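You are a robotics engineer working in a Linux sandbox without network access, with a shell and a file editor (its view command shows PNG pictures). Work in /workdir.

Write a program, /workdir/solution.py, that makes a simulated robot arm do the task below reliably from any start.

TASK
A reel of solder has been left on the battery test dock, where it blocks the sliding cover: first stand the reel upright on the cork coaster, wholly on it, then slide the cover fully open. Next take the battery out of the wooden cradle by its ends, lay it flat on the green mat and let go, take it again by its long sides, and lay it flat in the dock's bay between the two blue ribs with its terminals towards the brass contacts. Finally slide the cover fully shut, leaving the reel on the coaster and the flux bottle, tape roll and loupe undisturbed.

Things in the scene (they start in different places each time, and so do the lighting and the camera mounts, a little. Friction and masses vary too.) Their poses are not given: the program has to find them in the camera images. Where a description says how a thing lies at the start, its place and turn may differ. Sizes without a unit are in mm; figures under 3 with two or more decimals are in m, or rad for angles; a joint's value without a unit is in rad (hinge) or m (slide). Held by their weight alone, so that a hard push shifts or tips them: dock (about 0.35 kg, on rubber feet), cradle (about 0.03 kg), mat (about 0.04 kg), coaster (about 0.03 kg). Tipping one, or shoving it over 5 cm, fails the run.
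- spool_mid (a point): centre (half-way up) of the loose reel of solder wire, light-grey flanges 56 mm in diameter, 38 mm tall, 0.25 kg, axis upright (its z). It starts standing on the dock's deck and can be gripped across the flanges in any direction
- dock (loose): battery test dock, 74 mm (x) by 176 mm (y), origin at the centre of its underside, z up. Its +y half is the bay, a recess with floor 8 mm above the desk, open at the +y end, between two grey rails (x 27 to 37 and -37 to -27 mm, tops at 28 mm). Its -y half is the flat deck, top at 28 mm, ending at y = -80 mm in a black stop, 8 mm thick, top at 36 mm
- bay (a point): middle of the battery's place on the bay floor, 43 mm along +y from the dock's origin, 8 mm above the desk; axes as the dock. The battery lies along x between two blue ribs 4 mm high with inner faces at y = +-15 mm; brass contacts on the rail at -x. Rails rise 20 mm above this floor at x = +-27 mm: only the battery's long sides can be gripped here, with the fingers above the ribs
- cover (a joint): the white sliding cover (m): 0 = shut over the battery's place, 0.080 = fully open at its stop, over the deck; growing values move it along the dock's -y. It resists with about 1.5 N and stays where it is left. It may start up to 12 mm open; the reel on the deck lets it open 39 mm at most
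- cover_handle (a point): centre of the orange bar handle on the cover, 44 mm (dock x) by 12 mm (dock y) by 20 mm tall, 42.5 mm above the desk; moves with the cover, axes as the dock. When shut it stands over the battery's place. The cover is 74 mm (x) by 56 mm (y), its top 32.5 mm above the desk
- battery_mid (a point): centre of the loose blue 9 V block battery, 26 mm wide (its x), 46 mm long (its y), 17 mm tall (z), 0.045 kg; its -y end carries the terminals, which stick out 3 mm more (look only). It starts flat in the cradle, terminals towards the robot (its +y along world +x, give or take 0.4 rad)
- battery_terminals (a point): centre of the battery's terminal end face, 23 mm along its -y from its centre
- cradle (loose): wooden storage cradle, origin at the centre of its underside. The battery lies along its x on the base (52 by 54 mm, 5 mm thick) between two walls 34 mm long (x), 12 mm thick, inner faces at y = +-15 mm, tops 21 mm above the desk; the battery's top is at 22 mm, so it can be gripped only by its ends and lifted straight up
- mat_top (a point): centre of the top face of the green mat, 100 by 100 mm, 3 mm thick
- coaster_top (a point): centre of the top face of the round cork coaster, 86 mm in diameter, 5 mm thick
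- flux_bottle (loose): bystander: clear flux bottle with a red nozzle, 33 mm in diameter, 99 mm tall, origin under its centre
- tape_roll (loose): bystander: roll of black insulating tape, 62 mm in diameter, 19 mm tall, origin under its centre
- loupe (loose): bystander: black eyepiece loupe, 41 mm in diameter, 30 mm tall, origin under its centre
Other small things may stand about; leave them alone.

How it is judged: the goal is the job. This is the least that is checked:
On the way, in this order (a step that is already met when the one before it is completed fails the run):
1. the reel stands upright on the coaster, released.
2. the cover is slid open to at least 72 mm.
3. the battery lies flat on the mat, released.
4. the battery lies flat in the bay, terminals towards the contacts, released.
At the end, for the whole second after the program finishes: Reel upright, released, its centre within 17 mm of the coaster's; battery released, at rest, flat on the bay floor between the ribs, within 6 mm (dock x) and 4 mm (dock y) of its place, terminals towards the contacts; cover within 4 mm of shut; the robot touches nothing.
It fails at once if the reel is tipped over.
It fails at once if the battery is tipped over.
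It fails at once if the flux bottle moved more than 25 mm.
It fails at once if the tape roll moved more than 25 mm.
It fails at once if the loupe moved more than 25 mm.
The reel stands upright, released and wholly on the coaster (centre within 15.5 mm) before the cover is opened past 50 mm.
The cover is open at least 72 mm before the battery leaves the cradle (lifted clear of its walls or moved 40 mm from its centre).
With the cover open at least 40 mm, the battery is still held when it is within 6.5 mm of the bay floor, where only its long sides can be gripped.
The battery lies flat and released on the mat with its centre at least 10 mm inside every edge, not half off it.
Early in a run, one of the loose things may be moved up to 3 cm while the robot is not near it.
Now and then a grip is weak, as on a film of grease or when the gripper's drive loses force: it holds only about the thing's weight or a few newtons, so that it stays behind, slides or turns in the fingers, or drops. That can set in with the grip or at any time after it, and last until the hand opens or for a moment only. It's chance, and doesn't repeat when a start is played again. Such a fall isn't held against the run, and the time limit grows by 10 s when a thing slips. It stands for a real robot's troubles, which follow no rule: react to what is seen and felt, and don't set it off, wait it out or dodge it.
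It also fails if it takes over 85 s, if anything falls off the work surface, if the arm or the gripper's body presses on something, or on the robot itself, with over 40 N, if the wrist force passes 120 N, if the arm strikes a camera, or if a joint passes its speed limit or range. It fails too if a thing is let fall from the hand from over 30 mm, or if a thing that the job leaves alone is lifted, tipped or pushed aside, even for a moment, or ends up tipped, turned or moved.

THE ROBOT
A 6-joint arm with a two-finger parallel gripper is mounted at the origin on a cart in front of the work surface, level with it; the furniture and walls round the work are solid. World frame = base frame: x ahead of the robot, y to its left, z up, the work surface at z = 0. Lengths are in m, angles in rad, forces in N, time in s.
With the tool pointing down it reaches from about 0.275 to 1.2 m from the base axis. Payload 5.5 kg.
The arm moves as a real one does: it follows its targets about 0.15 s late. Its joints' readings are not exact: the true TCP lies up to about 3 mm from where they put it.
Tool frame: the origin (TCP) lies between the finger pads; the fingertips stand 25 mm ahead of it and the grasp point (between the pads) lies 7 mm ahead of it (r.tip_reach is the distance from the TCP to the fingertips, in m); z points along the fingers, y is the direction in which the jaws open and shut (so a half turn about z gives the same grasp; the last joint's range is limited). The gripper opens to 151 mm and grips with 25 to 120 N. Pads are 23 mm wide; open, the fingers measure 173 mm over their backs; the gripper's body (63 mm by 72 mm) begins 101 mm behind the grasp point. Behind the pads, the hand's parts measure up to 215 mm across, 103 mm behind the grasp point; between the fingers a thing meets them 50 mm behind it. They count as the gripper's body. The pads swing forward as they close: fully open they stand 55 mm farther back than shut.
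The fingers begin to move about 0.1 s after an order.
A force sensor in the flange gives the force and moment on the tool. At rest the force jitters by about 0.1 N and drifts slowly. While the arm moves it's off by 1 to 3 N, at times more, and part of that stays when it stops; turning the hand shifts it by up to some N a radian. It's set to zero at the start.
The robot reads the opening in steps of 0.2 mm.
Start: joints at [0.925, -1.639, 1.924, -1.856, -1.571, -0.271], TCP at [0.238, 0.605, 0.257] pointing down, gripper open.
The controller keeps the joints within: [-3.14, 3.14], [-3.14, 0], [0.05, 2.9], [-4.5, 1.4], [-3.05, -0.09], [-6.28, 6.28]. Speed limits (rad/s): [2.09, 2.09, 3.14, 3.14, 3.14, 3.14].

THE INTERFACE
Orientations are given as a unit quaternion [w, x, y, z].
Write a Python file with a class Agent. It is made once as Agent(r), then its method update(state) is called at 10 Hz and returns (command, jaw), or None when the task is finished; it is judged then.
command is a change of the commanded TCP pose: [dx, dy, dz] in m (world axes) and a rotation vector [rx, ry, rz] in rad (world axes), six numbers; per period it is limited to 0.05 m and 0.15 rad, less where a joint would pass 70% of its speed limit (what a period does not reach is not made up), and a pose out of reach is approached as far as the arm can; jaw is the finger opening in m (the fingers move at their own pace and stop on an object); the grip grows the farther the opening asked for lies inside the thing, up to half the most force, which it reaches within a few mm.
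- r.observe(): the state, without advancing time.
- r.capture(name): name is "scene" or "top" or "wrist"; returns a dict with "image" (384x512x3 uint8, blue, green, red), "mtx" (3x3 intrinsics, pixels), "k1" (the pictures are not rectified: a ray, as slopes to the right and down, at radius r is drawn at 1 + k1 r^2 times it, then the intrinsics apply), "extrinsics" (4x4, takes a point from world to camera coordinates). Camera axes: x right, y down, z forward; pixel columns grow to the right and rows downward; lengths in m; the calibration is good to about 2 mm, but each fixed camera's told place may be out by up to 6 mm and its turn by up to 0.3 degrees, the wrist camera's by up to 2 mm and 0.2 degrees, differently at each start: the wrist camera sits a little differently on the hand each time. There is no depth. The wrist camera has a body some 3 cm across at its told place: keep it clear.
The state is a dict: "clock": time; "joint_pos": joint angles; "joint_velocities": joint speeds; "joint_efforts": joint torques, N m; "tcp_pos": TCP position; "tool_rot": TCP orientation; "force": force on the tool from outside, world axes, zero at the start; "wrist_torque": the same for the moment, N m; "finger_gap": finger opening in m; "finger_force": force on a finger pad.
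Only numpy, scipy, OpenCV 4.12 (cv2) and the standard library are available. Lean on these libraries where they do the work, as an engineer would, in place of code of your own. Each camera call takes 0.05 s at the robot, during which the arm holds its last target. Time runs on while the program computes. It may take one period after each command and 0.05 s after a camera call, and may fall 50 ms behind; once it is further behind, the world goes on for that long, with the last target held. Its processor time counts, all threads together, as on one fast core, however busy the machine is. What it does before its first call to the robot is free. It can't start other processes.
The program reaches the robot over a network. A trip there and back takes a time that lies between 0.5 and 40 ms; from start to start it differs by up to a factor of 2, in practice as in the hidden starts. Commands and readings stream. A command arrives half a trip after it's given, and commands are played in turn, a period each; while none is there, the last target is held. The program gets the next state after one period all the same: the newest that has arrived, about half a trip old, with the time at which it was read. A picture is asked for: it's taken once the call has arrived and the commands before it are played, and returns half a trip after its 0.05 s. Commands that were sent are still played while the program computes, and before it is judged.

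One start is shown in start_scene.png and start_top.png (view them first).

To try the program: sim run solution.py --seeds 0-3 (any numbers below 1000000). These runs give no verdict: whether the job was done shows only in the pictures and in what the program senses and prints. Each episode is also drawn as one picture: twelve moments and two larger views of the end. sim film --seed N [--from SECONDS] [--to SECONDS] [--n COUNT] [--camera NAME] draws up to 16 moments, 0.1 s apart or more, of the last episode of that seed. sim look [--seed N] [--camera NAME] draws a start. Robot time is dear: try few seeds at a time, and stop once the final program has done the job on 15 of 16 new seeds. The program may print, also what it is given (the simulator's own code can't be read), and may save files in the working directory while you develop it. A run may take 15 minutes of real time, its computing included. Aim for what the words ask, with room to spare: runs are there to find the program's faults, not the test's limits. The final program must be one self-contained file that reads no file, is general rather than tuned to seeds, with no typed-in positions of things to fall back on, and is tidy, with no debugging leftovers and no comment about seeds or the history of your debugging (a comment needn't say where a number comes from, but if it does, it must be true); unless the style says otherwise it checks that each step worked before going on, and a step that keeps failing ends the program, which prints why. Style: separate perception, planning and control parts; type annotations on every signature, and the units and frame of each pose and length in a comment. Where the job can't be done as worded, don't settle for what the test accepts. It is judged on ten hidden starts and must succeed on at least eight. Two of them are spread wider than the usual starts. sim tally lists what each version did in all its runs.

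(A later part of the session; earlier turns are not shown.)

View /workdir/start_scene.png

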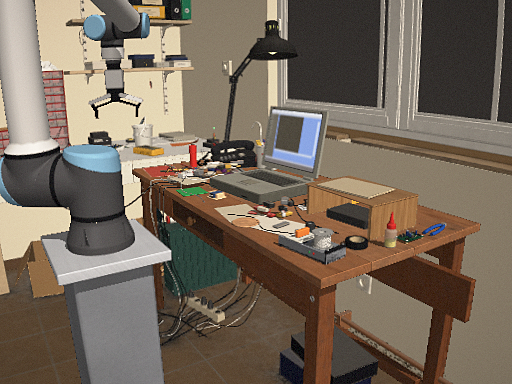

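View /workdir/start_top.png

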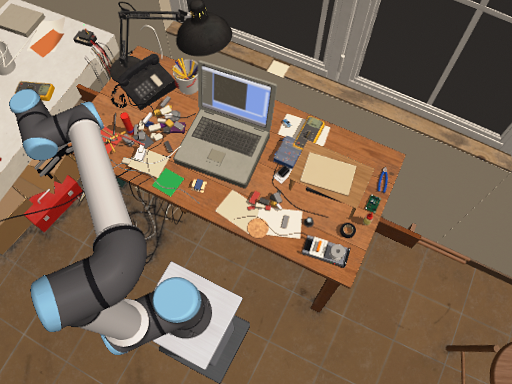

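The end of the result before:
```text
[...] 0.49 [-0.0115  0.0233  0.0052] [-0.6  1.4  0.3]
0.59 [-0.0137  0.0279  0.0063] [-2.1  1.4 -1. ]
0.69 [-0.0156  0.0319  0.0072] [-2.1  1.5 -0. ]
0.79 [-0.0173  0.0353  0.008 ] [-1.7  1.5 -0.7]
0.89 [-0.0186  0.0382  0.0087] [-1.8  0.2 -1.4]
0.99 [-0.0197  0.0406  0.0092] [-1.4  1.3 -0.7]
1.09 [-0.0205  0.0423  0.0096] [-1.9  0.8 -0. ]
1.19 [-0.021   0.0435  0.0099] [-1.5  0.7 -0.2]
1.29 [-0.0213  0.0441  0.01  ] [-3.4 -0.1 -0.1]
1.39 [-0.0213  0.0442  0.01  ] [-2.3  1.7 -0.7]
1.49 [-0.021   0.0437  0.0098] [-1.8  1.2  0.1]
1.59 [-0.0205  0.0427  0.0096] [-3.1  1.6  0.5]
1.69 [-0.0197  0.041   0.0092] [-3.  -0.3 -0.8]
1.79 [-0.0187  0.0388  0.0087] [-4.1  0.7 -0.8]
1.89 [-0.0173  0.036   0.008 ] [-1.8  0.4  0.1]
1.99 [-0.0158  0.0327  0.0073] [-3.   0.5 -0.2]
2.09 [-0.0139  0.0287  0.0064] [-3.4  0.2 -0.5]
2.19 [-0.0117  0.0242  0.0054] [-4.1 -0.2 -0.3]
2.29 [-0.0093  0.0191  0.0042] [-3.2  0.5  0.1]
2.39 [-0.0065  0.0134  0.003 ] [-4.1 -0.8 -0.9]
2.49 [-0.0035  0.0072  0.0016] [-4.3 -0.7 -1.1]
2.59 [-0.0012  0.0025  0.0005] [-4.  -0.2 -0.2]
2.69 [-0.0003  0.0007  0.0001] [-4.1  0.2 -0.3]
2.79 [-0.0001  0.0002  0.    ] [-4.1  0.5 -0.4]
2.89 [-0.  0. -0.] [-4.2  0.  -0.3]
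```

```bash
cd /workdir; cat > solution.py <<'E'
"""Clear the battery test dock, open its cover, load the battery by way of the mat, shut the cover.

Lengths are in m, angles in rad, forces in N and times in s. Poses are in the world (robot base)
frame unless their comment names another one. The tool always points straight down, so a hand
pose is [x, y, z, heading]: the TCP's position and the direction of the tool's x axis, the side
the wrist camera is on. The jaws move at right angles to the heading.

Parts: perception (pictures to poses), planning (poses to hand poses and paths), control (paths
to commands) and the job, which runs the steps and checks each of them.
"""
from __future__ import annotations

from collections.abc import Callable, Generator
from dataclasses import dataclass, replace
from typing import Any

import cv2
import numpy as np
from scipy import ndimage
from scipy.optimize import least_squares
from scipy.spatial.transform import Rotation

Array = np.ndarray
State = dict[str, Any]
Command = tuple[Array, float]  # change of the TCP pose (m, rad, world axes), jaw opening (m)
Motion = Generator[Command, None, Any]  # yields one command per period

# Sizes of the things, m, each in its own frame.
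REEL_DIAMETER, REEL_HEIGHT, REEL_BORE = 0.056, 0.038, 0.016
BATTERY_LENGTH, BATTERY_WIDTH, BATTERY_HEIGHT = 0.046, 0.026, 0.017
COASTER_DIAMETER, COASTER_TOP = 0.086, 0.005
MAT_SIDE, MAT_TOP = 0.100, 0.003
CRADLE_FLOOR = 0.005
DOCK_HALF_X, DOCK_HALF_Y, DECK_TOP = 0.037, 0.088, 0.028
STOP_Y, STOP_TOP = -0.080, 0.036
BAY_Y, BAY_HALF_X, BAY_FLOOR = 0.043, 0.027, 0.008
RIB_HALF_GAP, RIB_TOP = 0.015, 0.012
COVER_HALF_Y, COVER_TOP, COVER_TRAVEL = 0.028, 0.0325, 0.080
HANDLE_LENGTH, HANDLE_WIDTH, HANDLE_TOP = 0.044, 0.012, 0.0525
BOTTLE_TOP, NOZZLE_MID = 0.099, 0.080

# Sizes of the hand, m, tool frame.
FINGER_LINK = 0.080  # radius of the arc the pads swing on
PAD_WIDTH = 0.023
LINKAGE_OVERHANG = 0.032  # how far the linkage stands out beyond a pad's face, along y
JAW_OPEN = 0.151


def wrap(angle: float, period: float = 2 * np.pi) -> float:
    """The angle (rad) nearest to zero that equals `angle` modulo `period`."""
    return float((angle + period / 2) % period - period / 2)


def unit(angle: float) -> Array:
    """Horizontal unit vector at `angle` (rad) from the x axis."""
    return np.array([np.cos(angle), np.sin(angle)])


def turn(vectors: Array, angle: float) -> Array:
    """Vectors (..., 2) turned by `angle` (rad) about z."""
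    cos, sin = unit(angle)
    return np.asarray(vectors) @ np.array([[cos, sin], [-sin, cos]])


def pad_retreat(gap: float) -> float:
    """How far (m) the fingertips stand behind their shut position at an opening of `gap` (m)."""
    return float(FINGER_LINK - np.sqrt(FINGER_LINK**2 - (gap / 2) ** 2))


@dataclass(frozen=True)
class Pose:
    """Where a thing stands, in the world frame."""

    xy: Array  # centre, m
    z: float = 0.0  # height of its underside, m
    yaw: float = 0.0  # rad: the dock's +x, or the battery's +y (away from its terminals)
    cover: float = 0.0  # how far the dock's cover is open, m

    def to_world(self, x: float, y: float) -> Array:
        """World xy (m) of the point x along and y across the yaw direction (m)."""
        return self.xy + turn(np.array([x, y]), self.yaw)

    def to_local(self, xy: Array) -> Array:
        """Offset (m) of the world point `xy` along and across the yaw direction."""
        return turn(xy - self.xy, -self.yaw)


# ======================================================================================
# Perception
# ======================================================================================

# A cue weighs a pixel's (log blue, log green, log red); colour cues hardly change in shadow.
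BRIGHT = np.array([1, 1, 1], np.float32) / 3
WARM = np.array([-1, 0, 1], np.float32)
BLUE = np.array([2, -1, -1], np.float32) / 2


class View:
    """One picture with its camera model."""

    def __init__(self, shot: dict[str, Any], shift: float = 0.0) -> None:
        """`shift` (m) moves the camera's told place along its own x axis."""
        self.colour = np.log(shot["image"].astype(np.float32) + 10.0)
        self.intrinsics, self.k1 = np.asarray(shot["mtx"]), float(shot["k1"])
        self.extrinsics = np.array(shot["extrinsics"], float)  # world to camera, m
        self.extrinsics[0, 3] -= shift
        self.position = np.linalg.inv(self.extrinsics)[:3, 3]  # world, m

    def project(self, points: Array) -> Array:
        """Pixels (..., 2) of world points (..., 3; m)."""
        local = points @ self.extrinsics[:3, :3].T + self.extrinsics[:3, 3]
        slopes = local[..., :2] / local[..., 2:]
        radius2 = np.minimum((slopes**2).sum(-1, keepdims=True), 1.5)
        return slopes * (1 + self.k1 * radius2) * self.intrinsics.diagonal()[:2] + self.intrinsics[:2, 2]

    def sample(self, points: Array) -> Array:
        """Log colours at a grid of world points (rows, columns, 3; m); NaN outside the picture."""
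        pixels = self.project(points).astype(np.float32)
        return cv2.remap(self.colour, pixels, None, cv2.INTER_LINEAR, borderValue=(np.nan,) * 3)


class Plan:
    """A square of a picture, redrawn as seen from above; rows run along world x, columns along y."""

    def __init__(self, view: View, centre: Array, reach: float, height: float) -> None:
        """`centre` (world xy), `reach` (half the side) and the plane's `height` are in m."""
        self.cell = float(view.position[2] - height) / 400  # m, a little under one pixel
        self.origin = centre - reach  # world xy of cell (0, 0), m
        steps = np.arange(0, 2 * reach, self.cell)
        x, y = np.meshgrid(self.origin[0] + steps, self.origin[1] + steps, indexing="ij")
        self.colour = view.sample(np.dstack([x, y, np.full_like(x, height)]))
        self.blue, self.green, self.red = cv2.split(self.colour)

    def to_world(self, cells: Array) -> Array:
        """World xy (m) of (row, column) cells."""
        return self.origin + self.cell * np.asarray(cells)

    def bridge(self, mask: Array, gap: float) -> Array:
        """The mask with breaks up to `gap` (m) wide, as left by a wire, filled in."""
        side = int(gap / self.cell) | 1
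        return cv2.morphologyEx(mask.astype(np.uint8), cv2.MORPH_CLOSE, np.ones((side, side), np.uint8))

    def bars(self, mask: Array, length: float, width: float) -> list[Pose]:
        """Blobs that are about `length` by `width` (m), best first; yaw is along their length."""
        found = []
        for contour in cv2.findContours(mask.astype(np.uint8), cv2.RETR_EXTERNAL, cv2.CHAIN_APPROX_SIMPLE)[0]:
            area = cv2.contourArea(contour) * self.cell**2
            if area < 0.35 * length * width:
                continue
            corners = self.to_world(cv2.boxPoints(cv2.minAreaRect(contour))[:, ::-1])
            short, long = sorted(np.diff(corners[:3], axis=0), key=np.linalg.norm)
            excess = np.array([np.linalg.norm(long) - length, np.linalg.norm(short) - width])
            if np.all(np.abs(excess) < 0.016):
                yaw = wrap(np.arctan2(long[1], long[0]), np.pi)
                found.append((np.abs(excess).sum(), Pose(corners.mean(0), yaw=yaw)))
        return [pose for _, pose in sorted(found, key=lambda item: item[0])]


def edge(start: tuple[float, float], end: tuple[float, float], z: float, cue: Array, slides: bool = False) -> Array:
    """Samples of a straight edge (m, in the thing's frame) with more of `cue` on its left.

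    Each row is: point (3), normal to the right (2), cue (3), whether it moves with the cover (1).
    """
    along = np.subtract(end, start)
    length = np.linalg.norm(along)
    points = np.linspace(start, end, max(3, int(length / 0.002)))
    rest = [z, along[1] / length, -along[0] / length, *cue, slides]
    return np.hstack([points, np.tile(rest, (len(points), 1))])


def mirrored(edges: Array, axis: int, about: float = 0.0) -> Array:
    """The edge samples and their mirror image across x (axis 0) or y (axis 1) = `about` (m)."""
    image = edges.copy()
    image[:, axis] = 2 * about - image[:, axis]
    image[:, 3 + axis] *= -1
    return np.vstack([edges, image])


def fit_edges(view: View, edges: Array, guess: Pose, windows: tuple[float, ...]) -> tuple[Pose, float]:
    """Fit a thing's edges to the picture; returns its pose and the share of edges that match.

    Each round seeks the edges within one of `windows` (m) of where the last round put them.
    """
    step, span = 0.00025, 6  # profile spacing (m), and samples across which contrast is taken
    start = np.array([*guess.xy, guess.z, guess.yaw, guess.cover])
    trust = np.array([0.02, 0.02, 0.003, 0.5, 0.02])  # departure (m, rad) that weighs as one pixel

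    def place(params: Array) -> Array:
        flat = edges[:, :2] - np.outer(edges[:, 8], [0, params[4]])
        return np.column_stack([turn(flat, params[3]) + params[:2], edges[:, 2] + params[2]])

    def misfit(params: Array) -> Array:
        miss = ((view.project(place(params)) - targets) * across).sum(1)
        return np.concatenate([miss[seen], (params - start) / trust])

    params = start
    for window in windows:
        points = place(params)
        normals = np.pad(turn(edges[:, 3:5], params[3]), ((0, 0), (0, 1)))
        half = round(window / step)
        offsets = np.arange(-half - span // 2, half + span // 2 + 1) * step
        profiles = view.sample(points[:, None] + offsets[:, None] * normals[:, None])
        level = np.einsum("nsc,nc->ns", profiles, edges[:, 5:8])
        contrast = ndimage.gaussian_filter1d(np.nan_to_num(level[:, :-span] - level[:, span:]), 1.2, axis=1)
        best = contrast.argmax(1)
        seen = (contrast.max(1) > 0.10) & (best > 0) & (best < 2 * half)
        if seen.sum() < 10:
            return guess, 0.0
        targets = view.project(points + ((best - half) * step)[:, None] * normals)
        tangents = view.project(points + step * np.cross(normals, [0, 0, 1])) - view.project(points)
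        across = turn(tangents, np.pi / 2) / np.linalg.norm(tangents, axis=1, keepdims=True)
        params = least_squares(misfit, params, x_scale=trust, loss="cauchy", f_scale=0.5, max_nfev=12).x
    matches = np.sum(np.abs(misfit(params)[: seen.sum()]) < 1.0)
    return Pose(params[:2], params[2], params[3], params[4]), float(matches / len(edges))


def find_rings(view: View, centre: Array, reach: float, height: float, diameters: list[float]) -> tuple[Array, float]:
    """Centre (world xy) and score (up to 1) of concentric circles within `reach` of `centre`; m."""
    plan = Plan(view, centre, reach + max(diameters) / 2 + 0.004, height)
    smooth = cv2.GaussianBlur(np.dstack([plan.colour @ BRIGHT, plan.colour @ WARM]), (5, 5), 0.8)
    dx, dy = np.nan_to_num(np.gradient(smooth, axis=(0, 1)))
    energy = (dx**2 + dy**2).sum(-1) + 0.012**2  # faint edges count nearly as much as strong ones
    fields = (dx**2 - dy**2).sum(-1) / energy, (2 * dx * dy).sum(-1) / energy
    half = int(max(diameters) / 2 / plan.cell) + 3
    x, y = np.mgrid[-half : half + 1, -half : half + 1]
    rings = sum(np.exp(-0.5 * ((np.hypot(x, y) - d / 2 / plan.cell) / 0.9) ** 2) for d in diameters)
    angle = 2 * np.arctan2(y, x)
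    score = sum(
        cv2.matchTemplate(field.astype(np.float32), (rings * wave / rings.sum()).astype(np.float32), cv2.TM_CCORR)
        for field, wave in zip(fields, (np.cos(angle), np.sin(angle)))
    )
    peak = score.max()
    labels = ndimage.label(score >= 0.75 * peak)[0]
    summit = labels == labels.flat[score.argmax()]
    cell = ndimage.center_of_mass(np.where(summit, score - 0.75 * peak + 1e-6, 0))
    return plan.to_world(np.add(cell, half)), float(peak)


@dataclass(frozen=True)
class Sighting:
    """A pose read from a picture, and how well the picture supports it (0 to 1)."""

    pose: Pose
    score: float


def find_coaster(view: View, near: Pose, reach: float) -> Sighting | None:
    """The coaster, within `reach` (m) of `near`."""
    xy, score = find_rings(view, near.xy, reach, COASTER_TOP, [COASTER_DIAMETER])
    return Sighting(Pose(xy), score) if score > 0.25 else None


def find_reel(view: View, near: Pose, reach: float) -> Sighting | None:
    """The upright reel, within `reach` (m) of `near` and standing at its height."""
    xy, score = find_rings(view, near.xy, reach, near.z + REEL_HEIGHT, [REEL_DIAMETER, REEL_BORE])
    return Sighting(replace(near, xy=xy), score) if score > 0.25 else None


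def find_mat(view: View, near: Pose, reach: float) -> Sighting | None:
    """The middle of the uncovered part of the mat, within `reach` (m) of `near`."""
    plan = Plan(view, near.xy, reach + 0.75 * MAT_SIDE, MAT_TOP)
    green = plan.bridge(plan.green - np.maximum(plan.red, plan.blue) > 0.3, 0.008)
    room = cv2.distanceTransform(np.pad(green, 1), cv2.DIST_L2, 5)[1:-1, 1:-1] * plan.cell
    if room.max() < 0.015:
        return None
    labels = ndimage.label(room > room.max() - 0.003)[0]
    middle = ndimage.center_of_mass(labels == labels.flat[room.argmax()])
    return Sighting(Pose(plan.to_world(middle)), float(2 * room.max() / MAT_SIDE))


def dock_edges(cover: float) -> Array:
    """Edge samples (dock frame) that show with the cover about `cover` (m) open."""
    front, back = BAY_Y + COVER_HALF_Y, BAY_Y - COVER_HALF_Y  # the shut cover's ends
    inner, bar_x, bar_y = BAY_HALF_X - 0.003, HANDLE_LENGTH / 2, HANDLE_WIDTH / 2
    sides = [
        edge((DOCK_HALF_X, STOP_Y), (DOCK_HALF_X, DOCK_HALF_Y - 0.002), DECK_TOP, -WARM),
        edge((DOCK_HALF_X - 0.002, DOCK_HALF_Y), (BAY_HALF_X + 0.002, DOCK_HALF_Y), DECK_TOP, -WARM),
        edge((BAY_HALF_X, DOCK_HALF_Y - 0.002), (BAY_HALF_X, max(front - cover, 0) + 0.004), DECK_TOP, BRIGHT),
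        edge((bar_x, BAY_Y - 0.003), (bar_x, BAY_Y + 0.003), HANDLE_TOP - 0.003, WARM, True),
    ]
    handle = edge((bar_x - 0.003, BAY_Y + bar_y), (0.003 - bar_x, BAY_Y + bar_y), HANDLE_TOP - 0.003, WARM, True)
    parts = [mirrored(np.vstack(sides), 0), mirrored(handle, 1, BAY_Y)]
    if cover < COVER_TRAVEL - 0.012:
        parts.append(edge((-inner, STOP_Y), (inner, STOP_Y), STOP_TOP, BRIGHT))
    if cover < front - 0.004:
        parts.append(edge((inner, front), (-inner, front), COVER_TOP, BRIGHT, True))
    if cover < back - 0.002:
        parts.append(edge((-inner, back), (inner, back), COVER_TOP, BRIGHT, True))
    if not back - 0.002 < cover < front + 0.004:
        parts.append(edge((inner, 0), (-inner, 0), DECK_TOP, BRIGHT))
    return np.vstack(parts)


def find_dock(view: View, near: Pose, reach: float) -> Sighting | None:
    """The dock and its cover's opening, by way of the handle, within `reach` (m) of `near`."""
    plan = Plan(view, near.xy, reach + DOCK_HALF_Y, HANDLE_TOP - 0.003)
    orange = (plan.red - plan.blue > 1.6) & (plan.green - plan.blue > 1.1)
    best = None
    for bar in plan.bars(orange, HANDLE_LENGTH, HANDLE_WIDTH)[:3]:
        for cover in (near.cover, *np.arange(0.004, COVER_TRAVEL, 0.009)):
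            for yaw in sorted((bar.yaw, wrap(bar.yaw + np.pi)), key=lambda a: abs(wrap(a - near.yaw))):
                guess = Pose(replace(bar, yaw=yaw).to_world(0, cover - BAY_Y), 0.0, yaw, cover)
                pose, score = fit_edges(view, dock_edges(cover), guess, (0.007, 0.003))
                if score > 0.4:
                    pose, score = fit_edges(view, dock_edges(pose.cover), pose, (0.002, 0.0015))
                if score > 0.5 and (best is None or score > best.score):
                    best = Sighting(pose, score)
                if score > 0.65:
                    return best
    return best


def battery_edges(view: View, pose: Pose) -> Array:
    """Samples of the battery's outline (x along its length), as the camera sees it at `pose`."""
    eye = pose.to_local(view.position[:2])
    x, y, corner = BATTERY_LENGTH / 2, BATTERY_WIDTH / 2, 0.003
    sides = [
        ((x, corner - y), (x, y - corner), eye[0] > x),
        ((-x, y - corner), (-x, corner - y), eye[0] < -x),
        ((x - corner, y), (corner - x, y), eye[1] > y),
        ((corner - x, -y), (x - corner, -y), eye[1] < -y),
    ]
    return np.vstack([edge(a, b, 0.001 if faces else BATTERY_HEIGHT - 0.001, BLUE) for a, b, faces in sides])


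def fit_battery(view: View, guess: Pose, window: float) -> Sighting | None:
    """The battery, whose outline lies within `window` (m) of where `guess` puts it."""
    pose, score = fit_edges(view, battery_edges(view, guess), guess, (window, 0.002, 0.0015))
    return Sighting(pose, score) if score > 0.4 else None


def find_battery(view: View, near: Pose, reach: float) -> Sighting | None:
    """The flat battery within `reach` (m) of `near`; of its two yaws, the one closer to `near`'s."""
    plan = Plan(view, near.xy, reach + BATTERY_LENGTH, near.z + BATTERY_HEIGHT - 0.001)
    blue = plan.bridge((plan.blue - plan.red > 0.25) & (plan.blue - plan.green > 0.12), 0.004)
    fits = [
        fit_battery(view, Pose(bar.xy, near.z, near.yaw + wrap(bar.yaw - near.yaw, np.pi)), 0.005)
        for bar in plan.bars(blue, BATTERY_LENGTH, BATTERY_WIDTH)[:3]
    ]
    return max(filter(None, fits), key=lambda fit: fit.score, default=None)


def terminal_evidence(view: View, battery: Pose) -> float:
    """Positive if the two silver studs show at the end `battery.yaw` points away from, else negative."""
    x, y = np.meshgrid(BATTERY_LENGTH / 2 + np.array([0.0012, 0.002]), [-0.0065, 0.0065, -0.012, 0.0, 0.012])
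    evidence = 0.0
    for end in (-1, 1):
        flat = battery.xy + turn(np.dstack([end * x, y]), battery.yaw)
        colour = view.sample(np.dstack([flat, np.full_like(x, battery.z + BATTERY_HEIGHT / 2)])).mean(1)
        contrast = np.linalg.norm(colour[:2, None] - colour[None, 2:], axis=-1)
        evidence -= end * float(np.median(np.nan_to_num(contrast)))
    return evidence


def find_nozzle(view: View, centre: Array) -> Array:
    """World xy (n, 2; m) of whatever near `centre` (m) is as red as the flux bottle's nozzle."""
    plan = Plan(view, centre, 0.13, NOZZLE_MID)
    red = ndimage.binary_opening(plan.red - plan.green > 1.3, iterations=2)
    return plan.to_world(np.argwhere(red))


def camera_shift(view: View, hand: Array, gap: float, tip_z: float) -> float | None:
    """How far (m, tool y) the wrist camera sits from its told place, judged by the fingertips.

    `hand` is the hand pose, `gap` the jaw opening and `tip_z` the fingertips' height (m).
    """
    tip = edge((-0.35 * PAD_WIDTH, gap / 2), (0.35 * PAD_WIDTH, gap / 2), 0.0, -BRIGHT)
    fingers = Pose(hand[:2], tip_z, hand[3])
    fitted, score = fit_edges(view, mirrored(tip, 1), fingers, (0.005, 0.002))
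    return float(fingers.to_local(fitted.xy)[1]) if score > 0.7 else None


# ======================================================================================
# Planning
# ======================================================================================

PERIOD = 0.1
CLEAR_HEIGHT = BOTTLE_TOP + 0.013  # m: fingertips and loads travel this high above the desk
LOOK_AHEAD = 0.080  # m along the heading from the TCP to a thing being looked at
LOOK_HEIGHT = 0.140  # m, TCP
MIN_RADIUS = 0.31  # m from the base axis to the TCP
SURVEY_POSES = [np.array([0.49, y, 0.30, 0.0]) for y in (0.25, -0.20)]  # hand poses that overlook the desk


@dataclass(frozen=True)
class Pace:
    """Limits for a move."""

    speed: float  # m/s
    acceleration: float  # m/s^2


FREE, LOADED, SLIDING = Pace(0.50, 1.6), Pace(0.35, 1.0), Pace(0.10, 0.4)


@dataclass(frozen=True)
class Grip:
    """How a thing is taken."""

    width: float  # m between the gripped faces
    tip_height: float  # m from the thing's underside up to the fingertips
    turn: float  # rad from the thing's yaw to the heading, modulo a half turn


REEL_GRIP = Grip(REEL_DIAMETER, STOP_TOP - DECK_TOP + 0.005, 0.0)
HANDLE_GRIP = Grip(HANDLE_WIDTH, COVER_TOP + 0.007, 0.0)
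END_GRIP = Grip(BATTERY_LENGTH, 0.0055, np.pi / 2)
SIDE_GRIP = Grip(BATTERY_WIDTH, RIB_TOP - BAY_FLOOR + 0.004, 0.0)
JAW_PLAY = 0.016  # m by which the jaws stand wider than the thing when they pass it


def grip_heading(thing: Pose, grip: Grip) -> float:
    """Of the two headings (rad) that give this grip, the one that points away from the robot."""
    outward = grip.turn / 2
    return outward + wrap(thing.yaw + grip.turn - outward, np.pi)


def at_height(hand: Array, z: float) -> Array:
    """The hand pose with its TCP at height `z` (m)."""
    return np.array([hand[0], hand[1], z, hand[3]])


def look_pose(xy: Array, heading: float, z: float = LOOK_HEIGHT) -> Array:
    """Hand pose, at TCP height `z` (m), that puts the camera over the world point `xy` (m)."""
    tcp = xy - LOOK_AHEAD * unit(heading)
    return np.array([*(tcp * max(1.0, MIN_RADIUS / np.linalg.norm(tcp))), z, heading])


def reel_yaw(reel: Pose, preferred: float, nozzle: Array) -> float:
    """Grip direction (rad) near `preferred` that keeps the linkage off the points `nozzle` (m)."""
    outline = np.array([0.030, (REEL_DIAMETER + JAW_PLAY) / 2 + LINKAGE_OVERHANG])

    def clearance(yaw: float) -> float:
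        outside = np.abs(replace(reel, yaw=yaw).to_local(nozzle)) - outline
        return float(outside.max(axis=1).min(initial=0.015))

    return max(preferred + np.array([0, 0.3, -0.3, 0.6, -0.6, 0.9, -0.9, 1.2, -1.2]), key=clearance)


def support_height(xy: Array, dock: Pose, coaster: Pose, mat: Pose, cradle: Pose) -> float:
    """Height (m) of the surface that a thing with its centre at world `xy` (m) rests on."""
    x, y = dock.to_local(xy)
    if abs(x) < DOCK_HALF_X and abs(y) < DOCK_HALF_Y:
        if abs(y - BAY_Y + dock.cover) < COVER_HALF_Y:
            return COVER_TOP
        return BAY_FLOOR if y > 0 and abs(x) < BAY_HALF_X else DECK_TOP
    for thing, radius, top in ((cradle, 0.02, CRADLE_FLOOR), (coaster, 0.05, COASTER_TOP), (mat, 0.06, MAT_TOP)):
        if np.linalg.norm(xy - thing.xy) < radius:
            return top
    return 0.0


def leg_time(start: Array, end: Array, pace: Pace) -> float:
    """Duration (s) of a smooth move between two hand poses, well inside the joints' speed limits."""
    distance = np.linalg.norm(end[:3] - start[:3])
    line = np.linspace(start, end, 11)
    base = np.unwrap(np.arctan2(line[:, 1], line[:, 0]))
    base_turn, wrist_turn = (10 * np.abs(np.diff(angle)).max() for angle in (base, line[:, 3] - base))
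    steady = max(distance / pace.speed, abs(end[3] - start[3]) / 1.4, base_turn / 1.15, wrist_turn / 1.9)
    return float(max(1.5 * steady, np.sqrt(6 * distance / pace.acceleration), PERIOD))


def trajectory(waypoints: list[Array], pace: Pace) -> Array:
    """Hand poses, one per period, through the waypoints; legs overlap a little to round the corners."""
    legs = np.diff(waypoints, axis=0)
    durations = np.array([leg_time(a, b, pace) for a, b in zip(waypoints, waypoints[1:])])
    overlaps = 0.35 * np.minimum(durations[:-1], durations[1:])
    starts = np.concatenate([[0.0], np.cumsum(durations[:-1] - overlaps)])
    times = np.arange(1, np.ceil((starts[-1] + durations[-1]) / PERIOD) + 1) * PERIOD
    phase = np.clip((times[:, None] - starts) / durations, 0, 1)
    return waypoints[0] + (3 * phase**2 - 2 * phase**3) @ legs


# ======================================================================================
# Control
# ======================================================================================


class Setback(Exception):
    """A try at a step went wrong, and the step may be tried again."""


class Abort(Exception):
    """The job cannot be finished."""


class Arm:
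    """Moves the hand and watches the force and the grip; its motions yield one command per period."""

    def __init__(self, state: State, tip_reach: float) -> None:
        """`tip_reach` is the distance from the TCP to the shut fingertips, m."""
        self.state, self.tip_reach = state, tip_reach
        self.target = self.pose()  # commanded hand pose
        self.jaw = JAW_OPEN  # commanded opening, m
        self.held_width: float | None = None  # m, while a thing is gripped

    def pose(self) -> Array:
        """The measured hand pose."""
        x_axis = Rotation.from_quat(self.state["tool_rot"], scalar_first=True).apply([1, 0, 0])
        return np.array([*self.state["tcp_pos"], np.arctan2(x_axis[1], x_axis[0])])

    def reach(self, gap: float) -> float:
        """Distance (m) from the TCP down to the fingertips at an opening of `gap` (m)."""
        return self.tip_reach - pad_retreat(gap)

    def step(self, target: Array) -> Motion:
        """Command one hand pose for one period."""
        change = target - self.target
        self.target = target.copy()
        yield np.array([*change[:3], 0.0, 0.0, change[3]]), self.jaw
        if self.held_width is not None and self.state["finger_gap"] < self.held_width - 0.002:
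            self.held_width = None
            raise Setback("it slipped out of the fingers")

    def wait(self, periods: int) -> Motion:
        """Hold the target."""
        for _ in range(periods):
            yield from self.step(self.target)

    def move(self, waypoints: list[Array], pace: Pace, force_limit: float = 20.0) -> Motion:
        """Follow hand poses; back off if the force changes by more than `force_limit` (N)."""
        calm, trail = self.state["force"], [self.pose()]
        for target in trajectory([self.target, *waypoints], pace):
            yield from self.step(target)
            trail.append(self.pose())
            if np.linalg.norm(self.state["force"] - calm) > force_limit:
                back = trail[max(0, len(trail) - 3)]
                yield from self.step(np.array([*back[:3], self.target[3]]))
                yield from self.wait(3)
                raise Setback("the hand met something in its way")

    def settle(self) -> Motion:
        """Wait for the arm to stand still, and make up for any motion its controller left out."""
        for _ in range(3):
            for _ in range(10):
                yield from self.wait(1)
                if np.abs(self.state["joint_velocities"]).max() < 0.012:
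                    break
            error = self.pose() - self.target
            error[3] = wrap(error[3])
            if np.linalg.norm(error[:3]) < 0.001 and abs(error[3]) < 0.005:
                return
            goal, self.target = self.target, self.target + error
            yield from self.move([goal], LOADED)

    def set_jaw(self, opening: float) -> Motion:
        """Move the fingers towards `opening` (m) and wait until they stop."""
        self.jaw, self.held_width = opening, None
        yield from self.wait(2)
        for _ in range(12):
            gap = self.state["finger_gap"]
            yield from self.wait(1)
            if abs(self.state["finger_gap"] - gap) < 0.0005 or abs(self.state["finger_gap"] - opening) < 0.0005:
                return

    def grip(self, width: float) -> Motion:
        """Close on a thing `width` (m) across."""
        yield from self.set_jaw(width - 0.005)
        gap = self.state["finger_gap"]
        if abs(gap - width) > 0.003:
            raise Setback(f"the fingers closed to {1000 * gap:.0f} mm, not {1000 * width:.0f} mm")
        self.held_width = gap

    def touch_down(self, lowest: float) -> Motion:
        """Creep down until the load is felt to land, at most to TCP height `lowest` (m)."""
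        readings = [self.state["force"][2]]
        while self.target[2] > lowest:
            yield from self.step(self.target - [0, 0, 0.0006, 0])
            if self.state["force"][2] - np.median(readings[-4:]) > 3.0:
                yield from self.step(at_height(self.target, self.pose()[2] + 0.0002))
                return
            readings.append(self.state["force"][2])


# ======================================================================================
# The job
# ======================================================================================

Finder = Callable[[View, Pose, float], Sighting | None]
FINDERS: dict[str, Finder] = {
    "dock": find_dock,
    "reel": find_reel,
    "coaster": find_coaster,
    "battery": find_battery,
    "mat": find_mat,
}
TRIES = 4


@dataclass(frozen=True)
class Load:
    """A thing in the hand."""

    name: str
    grip: Grip
    hang: float  # m from the TCP down to the thing's underside
    turn: float  # rad from the heading to the thing's yaw
    seen: Array  # where the camera saw it as it was gripped: m along and across the heading


class Job:
    """The task's steps, each of which is checked and, if need be, tried again."""

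    def __init__(self, robot: Any, arm: Arm) -> None:
        self.robot, self.arm = robot, arm
        self.shift = 0.0  # correction to the wrist camera's place, m along tool y
        self.where: dict[str, Pose] = {}  # latest pose of each thing
        self.load: Load | None = None

    def run(self) -> Motion:
        """Do the whole job, or say why it stops."""
        steps = [
            ("find the things", self.survey),
            ("stand the reel on the coaster", self.move_reel),
            ("open the cover", lambda: self.slide_cover(COVER_TRAVEL)),
            ("lay the battery on the mat", self.battery_to_mat),
            ("lay the battery in the bay", self.battery_to_bay),
            ("shut the cover", lambda: self.slide_cover(0.0)),
        ]
        try:
            for title, step in steps:
                yield from self.attempt(title, step)
        except Abort as reason:
            self.say(f"stopped: {reason}")

    def attempt(self, title: str, step: Callable[[], Motion]) -> Motion:
        """Run a step until it passes its own check."""
        for count in range(TRIES):
            try:
                if count:
                    yield from self.recover()
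                result = yield from step()
                self.say(f"done: {title} ({result})")
                return
            except Setback as reason:
                self.say(f"setback: {title}: {reason}")
        raise Abort(f"could not {title} in {TRIES} tries")

    def say(self, text: str) -> None:
        """Report progress."""
        print(f"{self.arm.state['clock']:5.1f} s  {text}")

    # ---- looking ----

    def view(self) -> View:
        """A wrist picture."""
        return View(self.robot.capture("wrist"), self.shift)

    def travel(self, goal: Array, jaw: float | None = None) -> Motion:
        """Rise clear of everything, go to the hand pose `goal` and stop; `jaw` (m) is set on the way."""
        arm = self.arm
        clear = CLEAR_HEIGHT + (self.load.hang if self.load else arm.tip_reach)
        rise = [at_height(arm.target, clear + 0.004)] if arm.target[2] < clear - 0.002 else []
        if jaw is not None and not rise:
            arm.jaw = jaw
        yield from arm.move([*rise, at_height(goal, max(goal[2], clear))], LOADED if self.load else FREE)
        yield from arm.settle()
        if jaw is not None:
            arm.jaw = jaw

    def note(self, name: str, sighting: Sighting) -> Pose:
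        """Remember a thing's pose, at the height of whatever it stands on."""
        pose = replace(sighting.pose, z=self.support(sighting.pose.xy) if name in ("reel", "battery") else 0.0)
        self.where[name] = pose
        return pose

    def support(self, xy: Array) -> float:
        """Height (m) of the surface at world `xy` (m)."""
        return support_height(xy, *(self.where[name] for name in ("dock", "coaster", "mat", "cradle")))

    def look(self, name: str, heading: float, aim: Callable[[Pose], Array] = lambda pose: pose.xy) -> Motion:
        """Measure a thing from straight above `aim` (world xy, m); returns its pose and the picture."""
        for _ in range(3):
            expected = self.where[name]
            yield from self.travel(look_pose(aim(expected), heading))
            view = self.view()
            sighting = FINDERS[name](view, expected, 0.045) or FINDERS[name](view, expected, 0.15)
            if sighting is None:
                yield from self.search(name)
                continue
            pose = self.note(name, sighting)
            if np.linalg.norm(aim(pose) - aim(expected)) < 0.02:
                return pose, view
        raise Setback(f"the {name} cannot be made out")

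    def search(self, name: str) -> Motion:
        """Look over the whole desk for a thing that is not where it was expected."""
        for hand in sorted(SURVEY_POSES, key=lambda hand: np.linalg.norm(hand[:2] - self.where[name].xy)):
            yield from self.travel(hand)
            sighting = FINDERS[name](self.view(), replace(self.where[name], xy=hand[:2]), 0.33)
            if sighting:
                self.note(name, sighting)
                return
        raise Abort(f"the {name} is nowhere to be seen in a pose it can be taken from")

    def survey(self) -> Motion:
        """Find the things roughly, and the wrist camera's place on the hand."""
        arm, shifts = self.arm, []
        sightings: dict[str, list[Sighting]] = {name: [] for name in ("dock", "coaster", "mat", "battery")}
        for hand in SURVEY_POSES:
            yield from self.travel(hand + [0, 0, np.random.uniform(0, 0.0), 0], JAW_OPEN)
            view, gap = View(self.robot.capture("wrist")), arm.state["finger_gap"]
            shifts.append(camera_shift(view, arm.target, gap, arm.target[2] - arm.reach(gap)))
            for name, found in sightings.items():
                found.append(FINDERS[name](view, Pose(hand[:2]), 0.33))
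        shifts = [shift for shift in shifts if shift is not None]
        if not shifts:
            raise Setback("the fingertips cannot be made out")
        self.shift = -float(np.mean(shifts))
        for name, found in sightings.items():
            if not any(found):
                raise Setback(f"the {name} cannot be seen")
            self.where[name] = replace(max(filter(None, found), key=lambda sighting: sighting.score).pose, z=0.0)
        self.where["cradle"] = self.where["battery"] = replace(self.where["battery"], z=CRADLE_FLOOR)
        self.where["reel"] = Pose(self.where["dock"].to_world(0, STOP_Y + REEL_DIAMETER / 2), DECK_TOP)
        return f"camera offset {1000 * self.shift:+.1f} mm"

    # ---- handling ----

    def take(self, thing: Pose, grip: Grip) -> Motion:
        """Come down over a thing and close the fingers on it."""
        arm = self.arm
        hand = np.array([*thing.xy, thing.z + grip.tip_height + arm.reach(grip.width), grip_heading(thing, grip)])
        arm.jaw = grip.width + JAW_PLAY
        yield from arm.move([at_height(hand, arm.target[2]), hand + [0, 0, 0.025, 0]], FREE)
        yield from arm.move([hand], SLIDING, force_limit=10.0)
        yield from arm.grip(grip.width)

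    def seen_in_hand(self, view: View, name: str, hang: float, turn_: float) -> Array:
        """Where the load shows (m along and across the heading), if it hangs `hang` (m) below the TCP."""
        hand = self.arm.target
        expected = Pose(hand[:2], hand[2] - hang, hand[3] + turn_)
        sighting = find_reel(view, expected, 0.015) if name == "reel" else fit_battery(view, expected, 0.005)
        if sighting is None:
            return np.full(2, np.nan)
        sight_line = np.array([*sighting.pose.xy, sighting.pose.z]) - view.position
        xy = view.position[:2] + sight_line[:2] * (expected.z - view.position[2]) / sight_line[2]
        return turn(xy - hand[:2], -hand[3])

    def pick(self, name: str, thing: Pose, grip: Grip) -> Motion:
        """Take a loose thing and note how it sits in the hand."""
        yield from self.take(thing, grip)
        hang, turn_ = self.arm.target[2] - thing.z, wrap(thing.yaw - self.arm.target[3])
        self.load = Load(name, grip, hang, turn_, self.seen_in_hand(self.view(), name, hang, turn_))

    def slippage(self, view: View) -> float:
        """How far (m) the load seems to have moved in the fingers since it was gripped."""
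        load = self.load
        moved = np.linalg.norm(self.seen_in_hand(view, load.name, load.hang, load.turn) - load.seen)
        return float(np.nan_to_num(moved, nan=0.008))

    def put(self, goal: Pose, slippage: float, lip: float = 0.0) -> Motion:
        """Set the load down at `goal` and let go.

        `slippage` (m) is its seen shift in the fingers, `lip` (m) the height of what it might catch on.
        """
        arm, load = self.arm, self.load
        hand = np.array([*goal.xy, goal.z + load.hang, arm.target[3] + wrap(goal.yaw - load.turn - arm.target[3])])
        margin = max(0.003, lip + 0.002) + 2.5 * slippage  # the slanting view shows 40% of a slide
        yield from arm.move([at_height(hand, arm.target[2]), hand + [0, 0, 0.03 + margin, 0]], LOADED)
        yield from arm.move([hand + [0, 0, margin, 0]], SLIDING, force_limit=10.0)
        yield from arm.wait(1)
        yield from arm.touch_down(hand[2] - 0.004)
        yield from self.let_go()
        self.where[load.name] = goal

    def let_go(self) -> Motion:
        """Open the fingers clear of what they hold."""
        self.load = None
        yield from self.arm.set_jaw(self.arm.state["finger_gap"] + 0.012)

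    def recover(self) -> Motion:
        """Empty the hand after a setback, and note where a dropped load should be looked for."""
        arm, load = self.arm, self.load
        if load and arm.held_width is not None:
            yield from self.put(self.where[load.name], 0.004)
        elif load:
            xy = arm.pose()[:2]
            self.where[load.name] = Pose(xy, self.support(xy), arm.target[3] + load.turn)
            self.load = None
        elif arm.target[2] < CLEAR_HEIGHT:
            yield from self.let_go()

    # ---- steps ----

    def move_reel(self) -> Motion:
        """Stand the reel on the middle of the coaster."""
        self.arm.jaw = REEL_DIAMETER + JAW_PLAY
        heading = wrap(self.where["dock"].yaw, np.pi)
        reel, view = yield from self.look("reel", heading)
        yield from self.pick("reel", replace(reel, yaw=reel_yaw(reel, heading, find_nozzle(view, reel.xy))), REEL_GRIP)
        coaster, view = yield from self.look("coaster", 0.0)
        yield from self.put(Pose(coaster.xy, COASTER_TOP, self.load.turn), self.slippage(view))
        reel, view = yield from self.look("reel", 0.0)
        sighting = find_coaster(view, coaster, 0.02)
        error = np.linalg.norm(reel.xy - (sighting.pose if sighting else coaster).xy)
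        if error > 0.010:
            raise Setback(f"the reel stands {1000 * error:.0f} mm from the coaster's middle")
        return f"{1000 * error:.1f} mm off centre"

    def slide_cover(self, opening: float) -> Motion:
        """Slide the cover to `opening` (m), which is one of its two ends."""
        arm, heading = self.arm, grip_heading(self.where["dock"], HANDLE_GRIP)
        dock, _ = yield from self.look("dock", heading)
        yield from self.take(replace(dock, xy=dock.to_world(0, BAY_Y - dock.cover)), HANDLE_GRIP)
        end = dock.to_world(0, BAY_Y - opening)
        yield from arm.move([np.array([*end, *arm.target[2:]])], SLIDING, force_limit=15.0)
        yield from arm.wait(1)
        yield from self.let_go()
        self.where["dock"] = replace(dock, cover=opening)
        dock, _ = yield from self.look("dock", heading)
        if abs(dock.cover - opening) > 0.0025:
            raise Setback(f"the cover stands {1000 * dock.cover:.1f} mm open")
        return f"{1000 * dock.cover:.1f} mm open"

    def look_at_battery(self, grip: Grip) -> Motion:
        """Measure the battery, with the hand turned for `grip`, and tell its two ends apart."""
        battery, view = yield from self.look("battery", grip_heading(self.where["battery"], grip))
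        if terminal_evidence(view, battery) < -0.15:
            battery = self.where["battery"] = replace(battery, yaw=wrap(battery.yaw + np.pi))
        return battery

    def battery_to_mat(self) -> Motion:
        """Take the battery by its ends and lay it on the mat, turned as the bay will need it."""
        battery = yield from self.look_at_battery(END_GRIP)
        yield from self.pick("battery", battery, END_GRIP)
        yaw = self.where["dock"].yaw
        mat, view = yield from self.look("mat", wrap(yaw - self.load.turn))
        yield from self.put(Pose(mat.xy, MAT_TOP, yaw), self.slippage(view))
        battery = yield from self.look_at_battery(SIDE_GRIP)
        error = np.linalg.norm(battery.xy - mat.xy)
        if error > 0.015:
            raise Setback(f"the battery lies {1000 * error:.0f} mm from its place on the mat")
        return f"{1000 * error:.1f} mm from the spot aimed at"

    def battery_to_bay(self) -> Motion:
        """Take the battery by its long sides and lay it between the ribs."""
        battery = yield from self.look_at_battery(SIDE_GRIP)
        yield from self.pick("battery", battery, SIDE_GRIP)
        heading = wrap(self.where["dock"].yaw - self.load.turn)
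        dock, view = yield from self.look("dock", heading, lambda pose: pose.to_world(0, BAY_Y / 2))
        bay = Pose(dock.to_world(0, BAY_Y), BAY_FLOOR, dock.yaw)
        yield from self.put(bay, self.slippage(view), RIB_TOP - BAY_FLOOR)
        dock, view = yield from self.look("dock", heading, lambda pose: pose.to_world(0, BAY_Y / 2))
        bay = Pose(dock.to_world(0, BAY_Y), BAY_FLOOR + dock.z, dock.yaw)
        sighting = fit_battery(view, bay, 0.003)
        if sighting is None:
            raise Setback("the battery does not show in the bay")
        along, across = bay.to_local(sighting.pose.xy)
        if abs(along) > 0.0045 or abs(across) > 0.0025:
            raise Setback(f"the battery lies {1000 * along:+.1f}, {1000 * across:+.1f} mm from its place")
        return f"{1000 * along:+.1f} mm along, {1000 * across:+.1f} mm across"


class Agent:
    """Runs the job, one command per period."""

    def __init__(self, r: Any) -> None:
        self.arm = Arm(r.observe(), r.tip_reach)
        self.commands = Job(r, self.arm).run()

    def update(self, state: State) -> Command | None:
        """The next command, or None once the job is over."""
        self.arm.state = state
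        return next(self.commands, None)
E
sed -i 's/hand + \[0, 0, np.random.uniform(0, 0.0), 0\]/hand/' solution.py
cat > d/t0.py <<'E'
import sys,time; sys.path.insert(0,'/workdir')
from solution import *
import pickle
im,log=pickle.load(open('probe.pkl','rb'))
def T(f,*a):
    t=time.time(); r=f(*a); print('  ',f.__name__,r,'%.0fms'%(1e3*(time.time()-t))); return r
np.set_printoptions(precision=4,suppress=True)
for n,st,c in im[:7]:
    v=View(c); print(n); a=Arm(st,.025); h=a.pose(); g=st['finger_gap']
    T(camera_shift,v,h,g,h[2]-a.reach(g))
    for k,f in FINDERS.items():
        r=T(f,v,Pose(v.position[:2],{'reel':.028,'battery':.005}.get(k,0)),.15)
        if k=='battery' and r: T(terminal_evidence,v,r.pose)
E
cd d; python3 t0.py
```

```text
mat
   camera_shift 0.000357814928537141 47ms
   find_dock None 7273ms
   find_reel Sighting(pose=Pose(xy=array([0.446 , 0.1814]), z=0.028, yaw=0.0, cover=0.0), score=0.31071215867996216) 847ms
   find_coaster Sighting(pose=Pose(xy=array([0.4562, 0.1714]), z=0.0, yaw=0.0, cover=0.0), score=0.30811357498168945) 130ms
   find_battery Sighting(pose=Pose(xy=array([0.4611, 0.1308]), z=np.float64(0.00462536565277893), yaw=np.float64(0.4058282012622767), cover=np.float64(0.0)), score=0.6896551724137931) 77ms
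   terminal_evidence -0.04703816771507263 1ms
   find_mat Sighting(pose=Pose(xy=array([0.4493, 0.2481]), z=0.0, yaw=0.0, cover=0.0), score=1.0125559568405151) 57ms
cradle
   camera_shift None 9ms
   find_dock None 5937ms
   find_reel Sighting(pose=Pose(xy=array([0.4379, 0.0461]), z=0.028, yaw=0.0, cover=0.0), score=0.31245577335357666) 225ms
   find_coaster Sighting(pose=Pose(xy=array([0.4364, 0.0117]), z=0.0, yaw=0.0, cover=0.0), score=0.8585023283958435) 90ms
   find_battery Sighting(pose=Pose(xy=array([0.4614, 0.1311]), z=np.float64(0.004635593422598694), yaw=np.float64(0.4021296053483342), cover=np.float64(0.0)), score=1.0) 74ms
   terminal_evidence 0.62518056249246 1ms
   find_mat None 82ms
cradle2
   camera_shift None 9ms
   find_dock None 897ms
   find_reel Sighting(pose=Pose(xy=array([0.4616, 0.1273]), z=0.028, yaw=0.0, cover=0.0), score=0.29818493127822876) 958ms
   find_coaster Sighting(pose=Pose(xy=array([0.4452, 0.0275]), z=0.0, yaw=0.0, cover=0.0), score=0.8887964487075806) 130ms
   find_battery Sighting(pose=Pose(xy=array([0.4604, 0.1337]), z=np.float64(0.005106075349528929), yaw=np.float64(0.4023087966494543), cover=np.float64(0.0)), score=1.0) 114ms
   terminal_evidence 0.6612911187112331 1ms
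   find_mat Sighting(pose=Pose(xy=array([0.4486, 0.251 ]), z=0.0, yaw=0.0, cover=0.0), score=1.0127475261688232) 56ms
coaster
   camera_shift None 8ms
   find_dock None 62ms
   find_reel Sighting(pose=Pose(xy=array([0.4582, 0.1112]), z=0.028, yaw=0.0, cover=0.0), score=0.36706042289733887) 71ms
   find_coaster Sighting(pose=Pose(xy=array([0.445 , 0.0276]), z=0.0, yaw=0.0, cover=0.0), score=0.8518539667129517) 55ms
   find_battery Sighting(pose=Pose(xy=array([0.4605, 0.1357]), z=np.float64(0.002664968152497126), yaw=np.float64(0.39472398573582435), cover=np.float64(0.0)), score=0.6896551724137931) 50ms
   terminal_evidence 0.5673090219497681 1ms
   find_mat Sighting(pose=Pose(xy=array([0.4354, 0.2163]), z=0.0, yaw=0.0, cover=0.0), score=0.3753737807273865) 42ms
dock
   camera_shift 0.0005047417715437462 12ms
   find_dock Sighting(pose=Pose(xy=array([ 0.5402, -0.3296]), z=np.float64(0.00438165074100143), yaw=np.float64(-0.28455218359743584), cover=np.float64(0.0064403538000649555)), score=0.745398773006135) 85ms
   find_reel Sighting(pose=Pose(xy=array([ 0.5321, -0.3662]), z=0.028, yaw=0.0, cover=0.0), score=0.6923177242279053) 63ms
   find_coaster Sighting(pose=Pose(xy=array([ 0.4951, -0.4467]), z=0.0, yaw=0.0, cover=0.0), score=0.4446432292461395) 44ms
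   find_battery None 22ms
   find_mat None 26ms
dock2
   camera_shift 0.0005357387204200832 17ms
   find_dock Sighting(pose=Pose(xy=array([ 0.5431, -0.3257]), z=np.float64(0.007213599993581876), yaw=np.float64(-0.28527986255754395), cover=np.float64(0.011547632491589929)), score=0.7048192771084337) 334ms
   find_reel Sighting(pose=Pose(xy=array([ 0.5321, -0.3661]), z=0.028, yaw=0.0, cover=0.0), score=0.7324172854423523) 148ms
   find_coaster Sighting(pose=Pose(xy=array([ 0.5202, -0.3811]), z=0.0, yaw=0.0, cover=0.0), score=0.513225257396698) 79ms
   find_battery None 48ms
   find_mat None 55ms
dock3
   camera_shift 0.00047774549238367806 14ms
   find_dock Sighting(pose=Pose(xy=array([ 0.5441, -0.3228]), z=np.float64(0.007621522041294774), yaw=np.float64(-0.28370147078908536), cover=np.float64(0.014735318695225125)), score=0.7272727272727273) 348ms
   find_reel Sighting(pose=Pose(xy=array([ 0.5321, -0.3662]), z=0.028, yaw=0.0, cover=0.0), score=0.6351734399795532) 197ms
   find_coaster Sighting(pose=Pose(xy=array([ 0.549 , -0.2797]), z=0.0, yaw=0.0, cover=0.0), score=0.45099321007728577) 89ms
   find_battery None 38ms
   find_mat None 58ms
```

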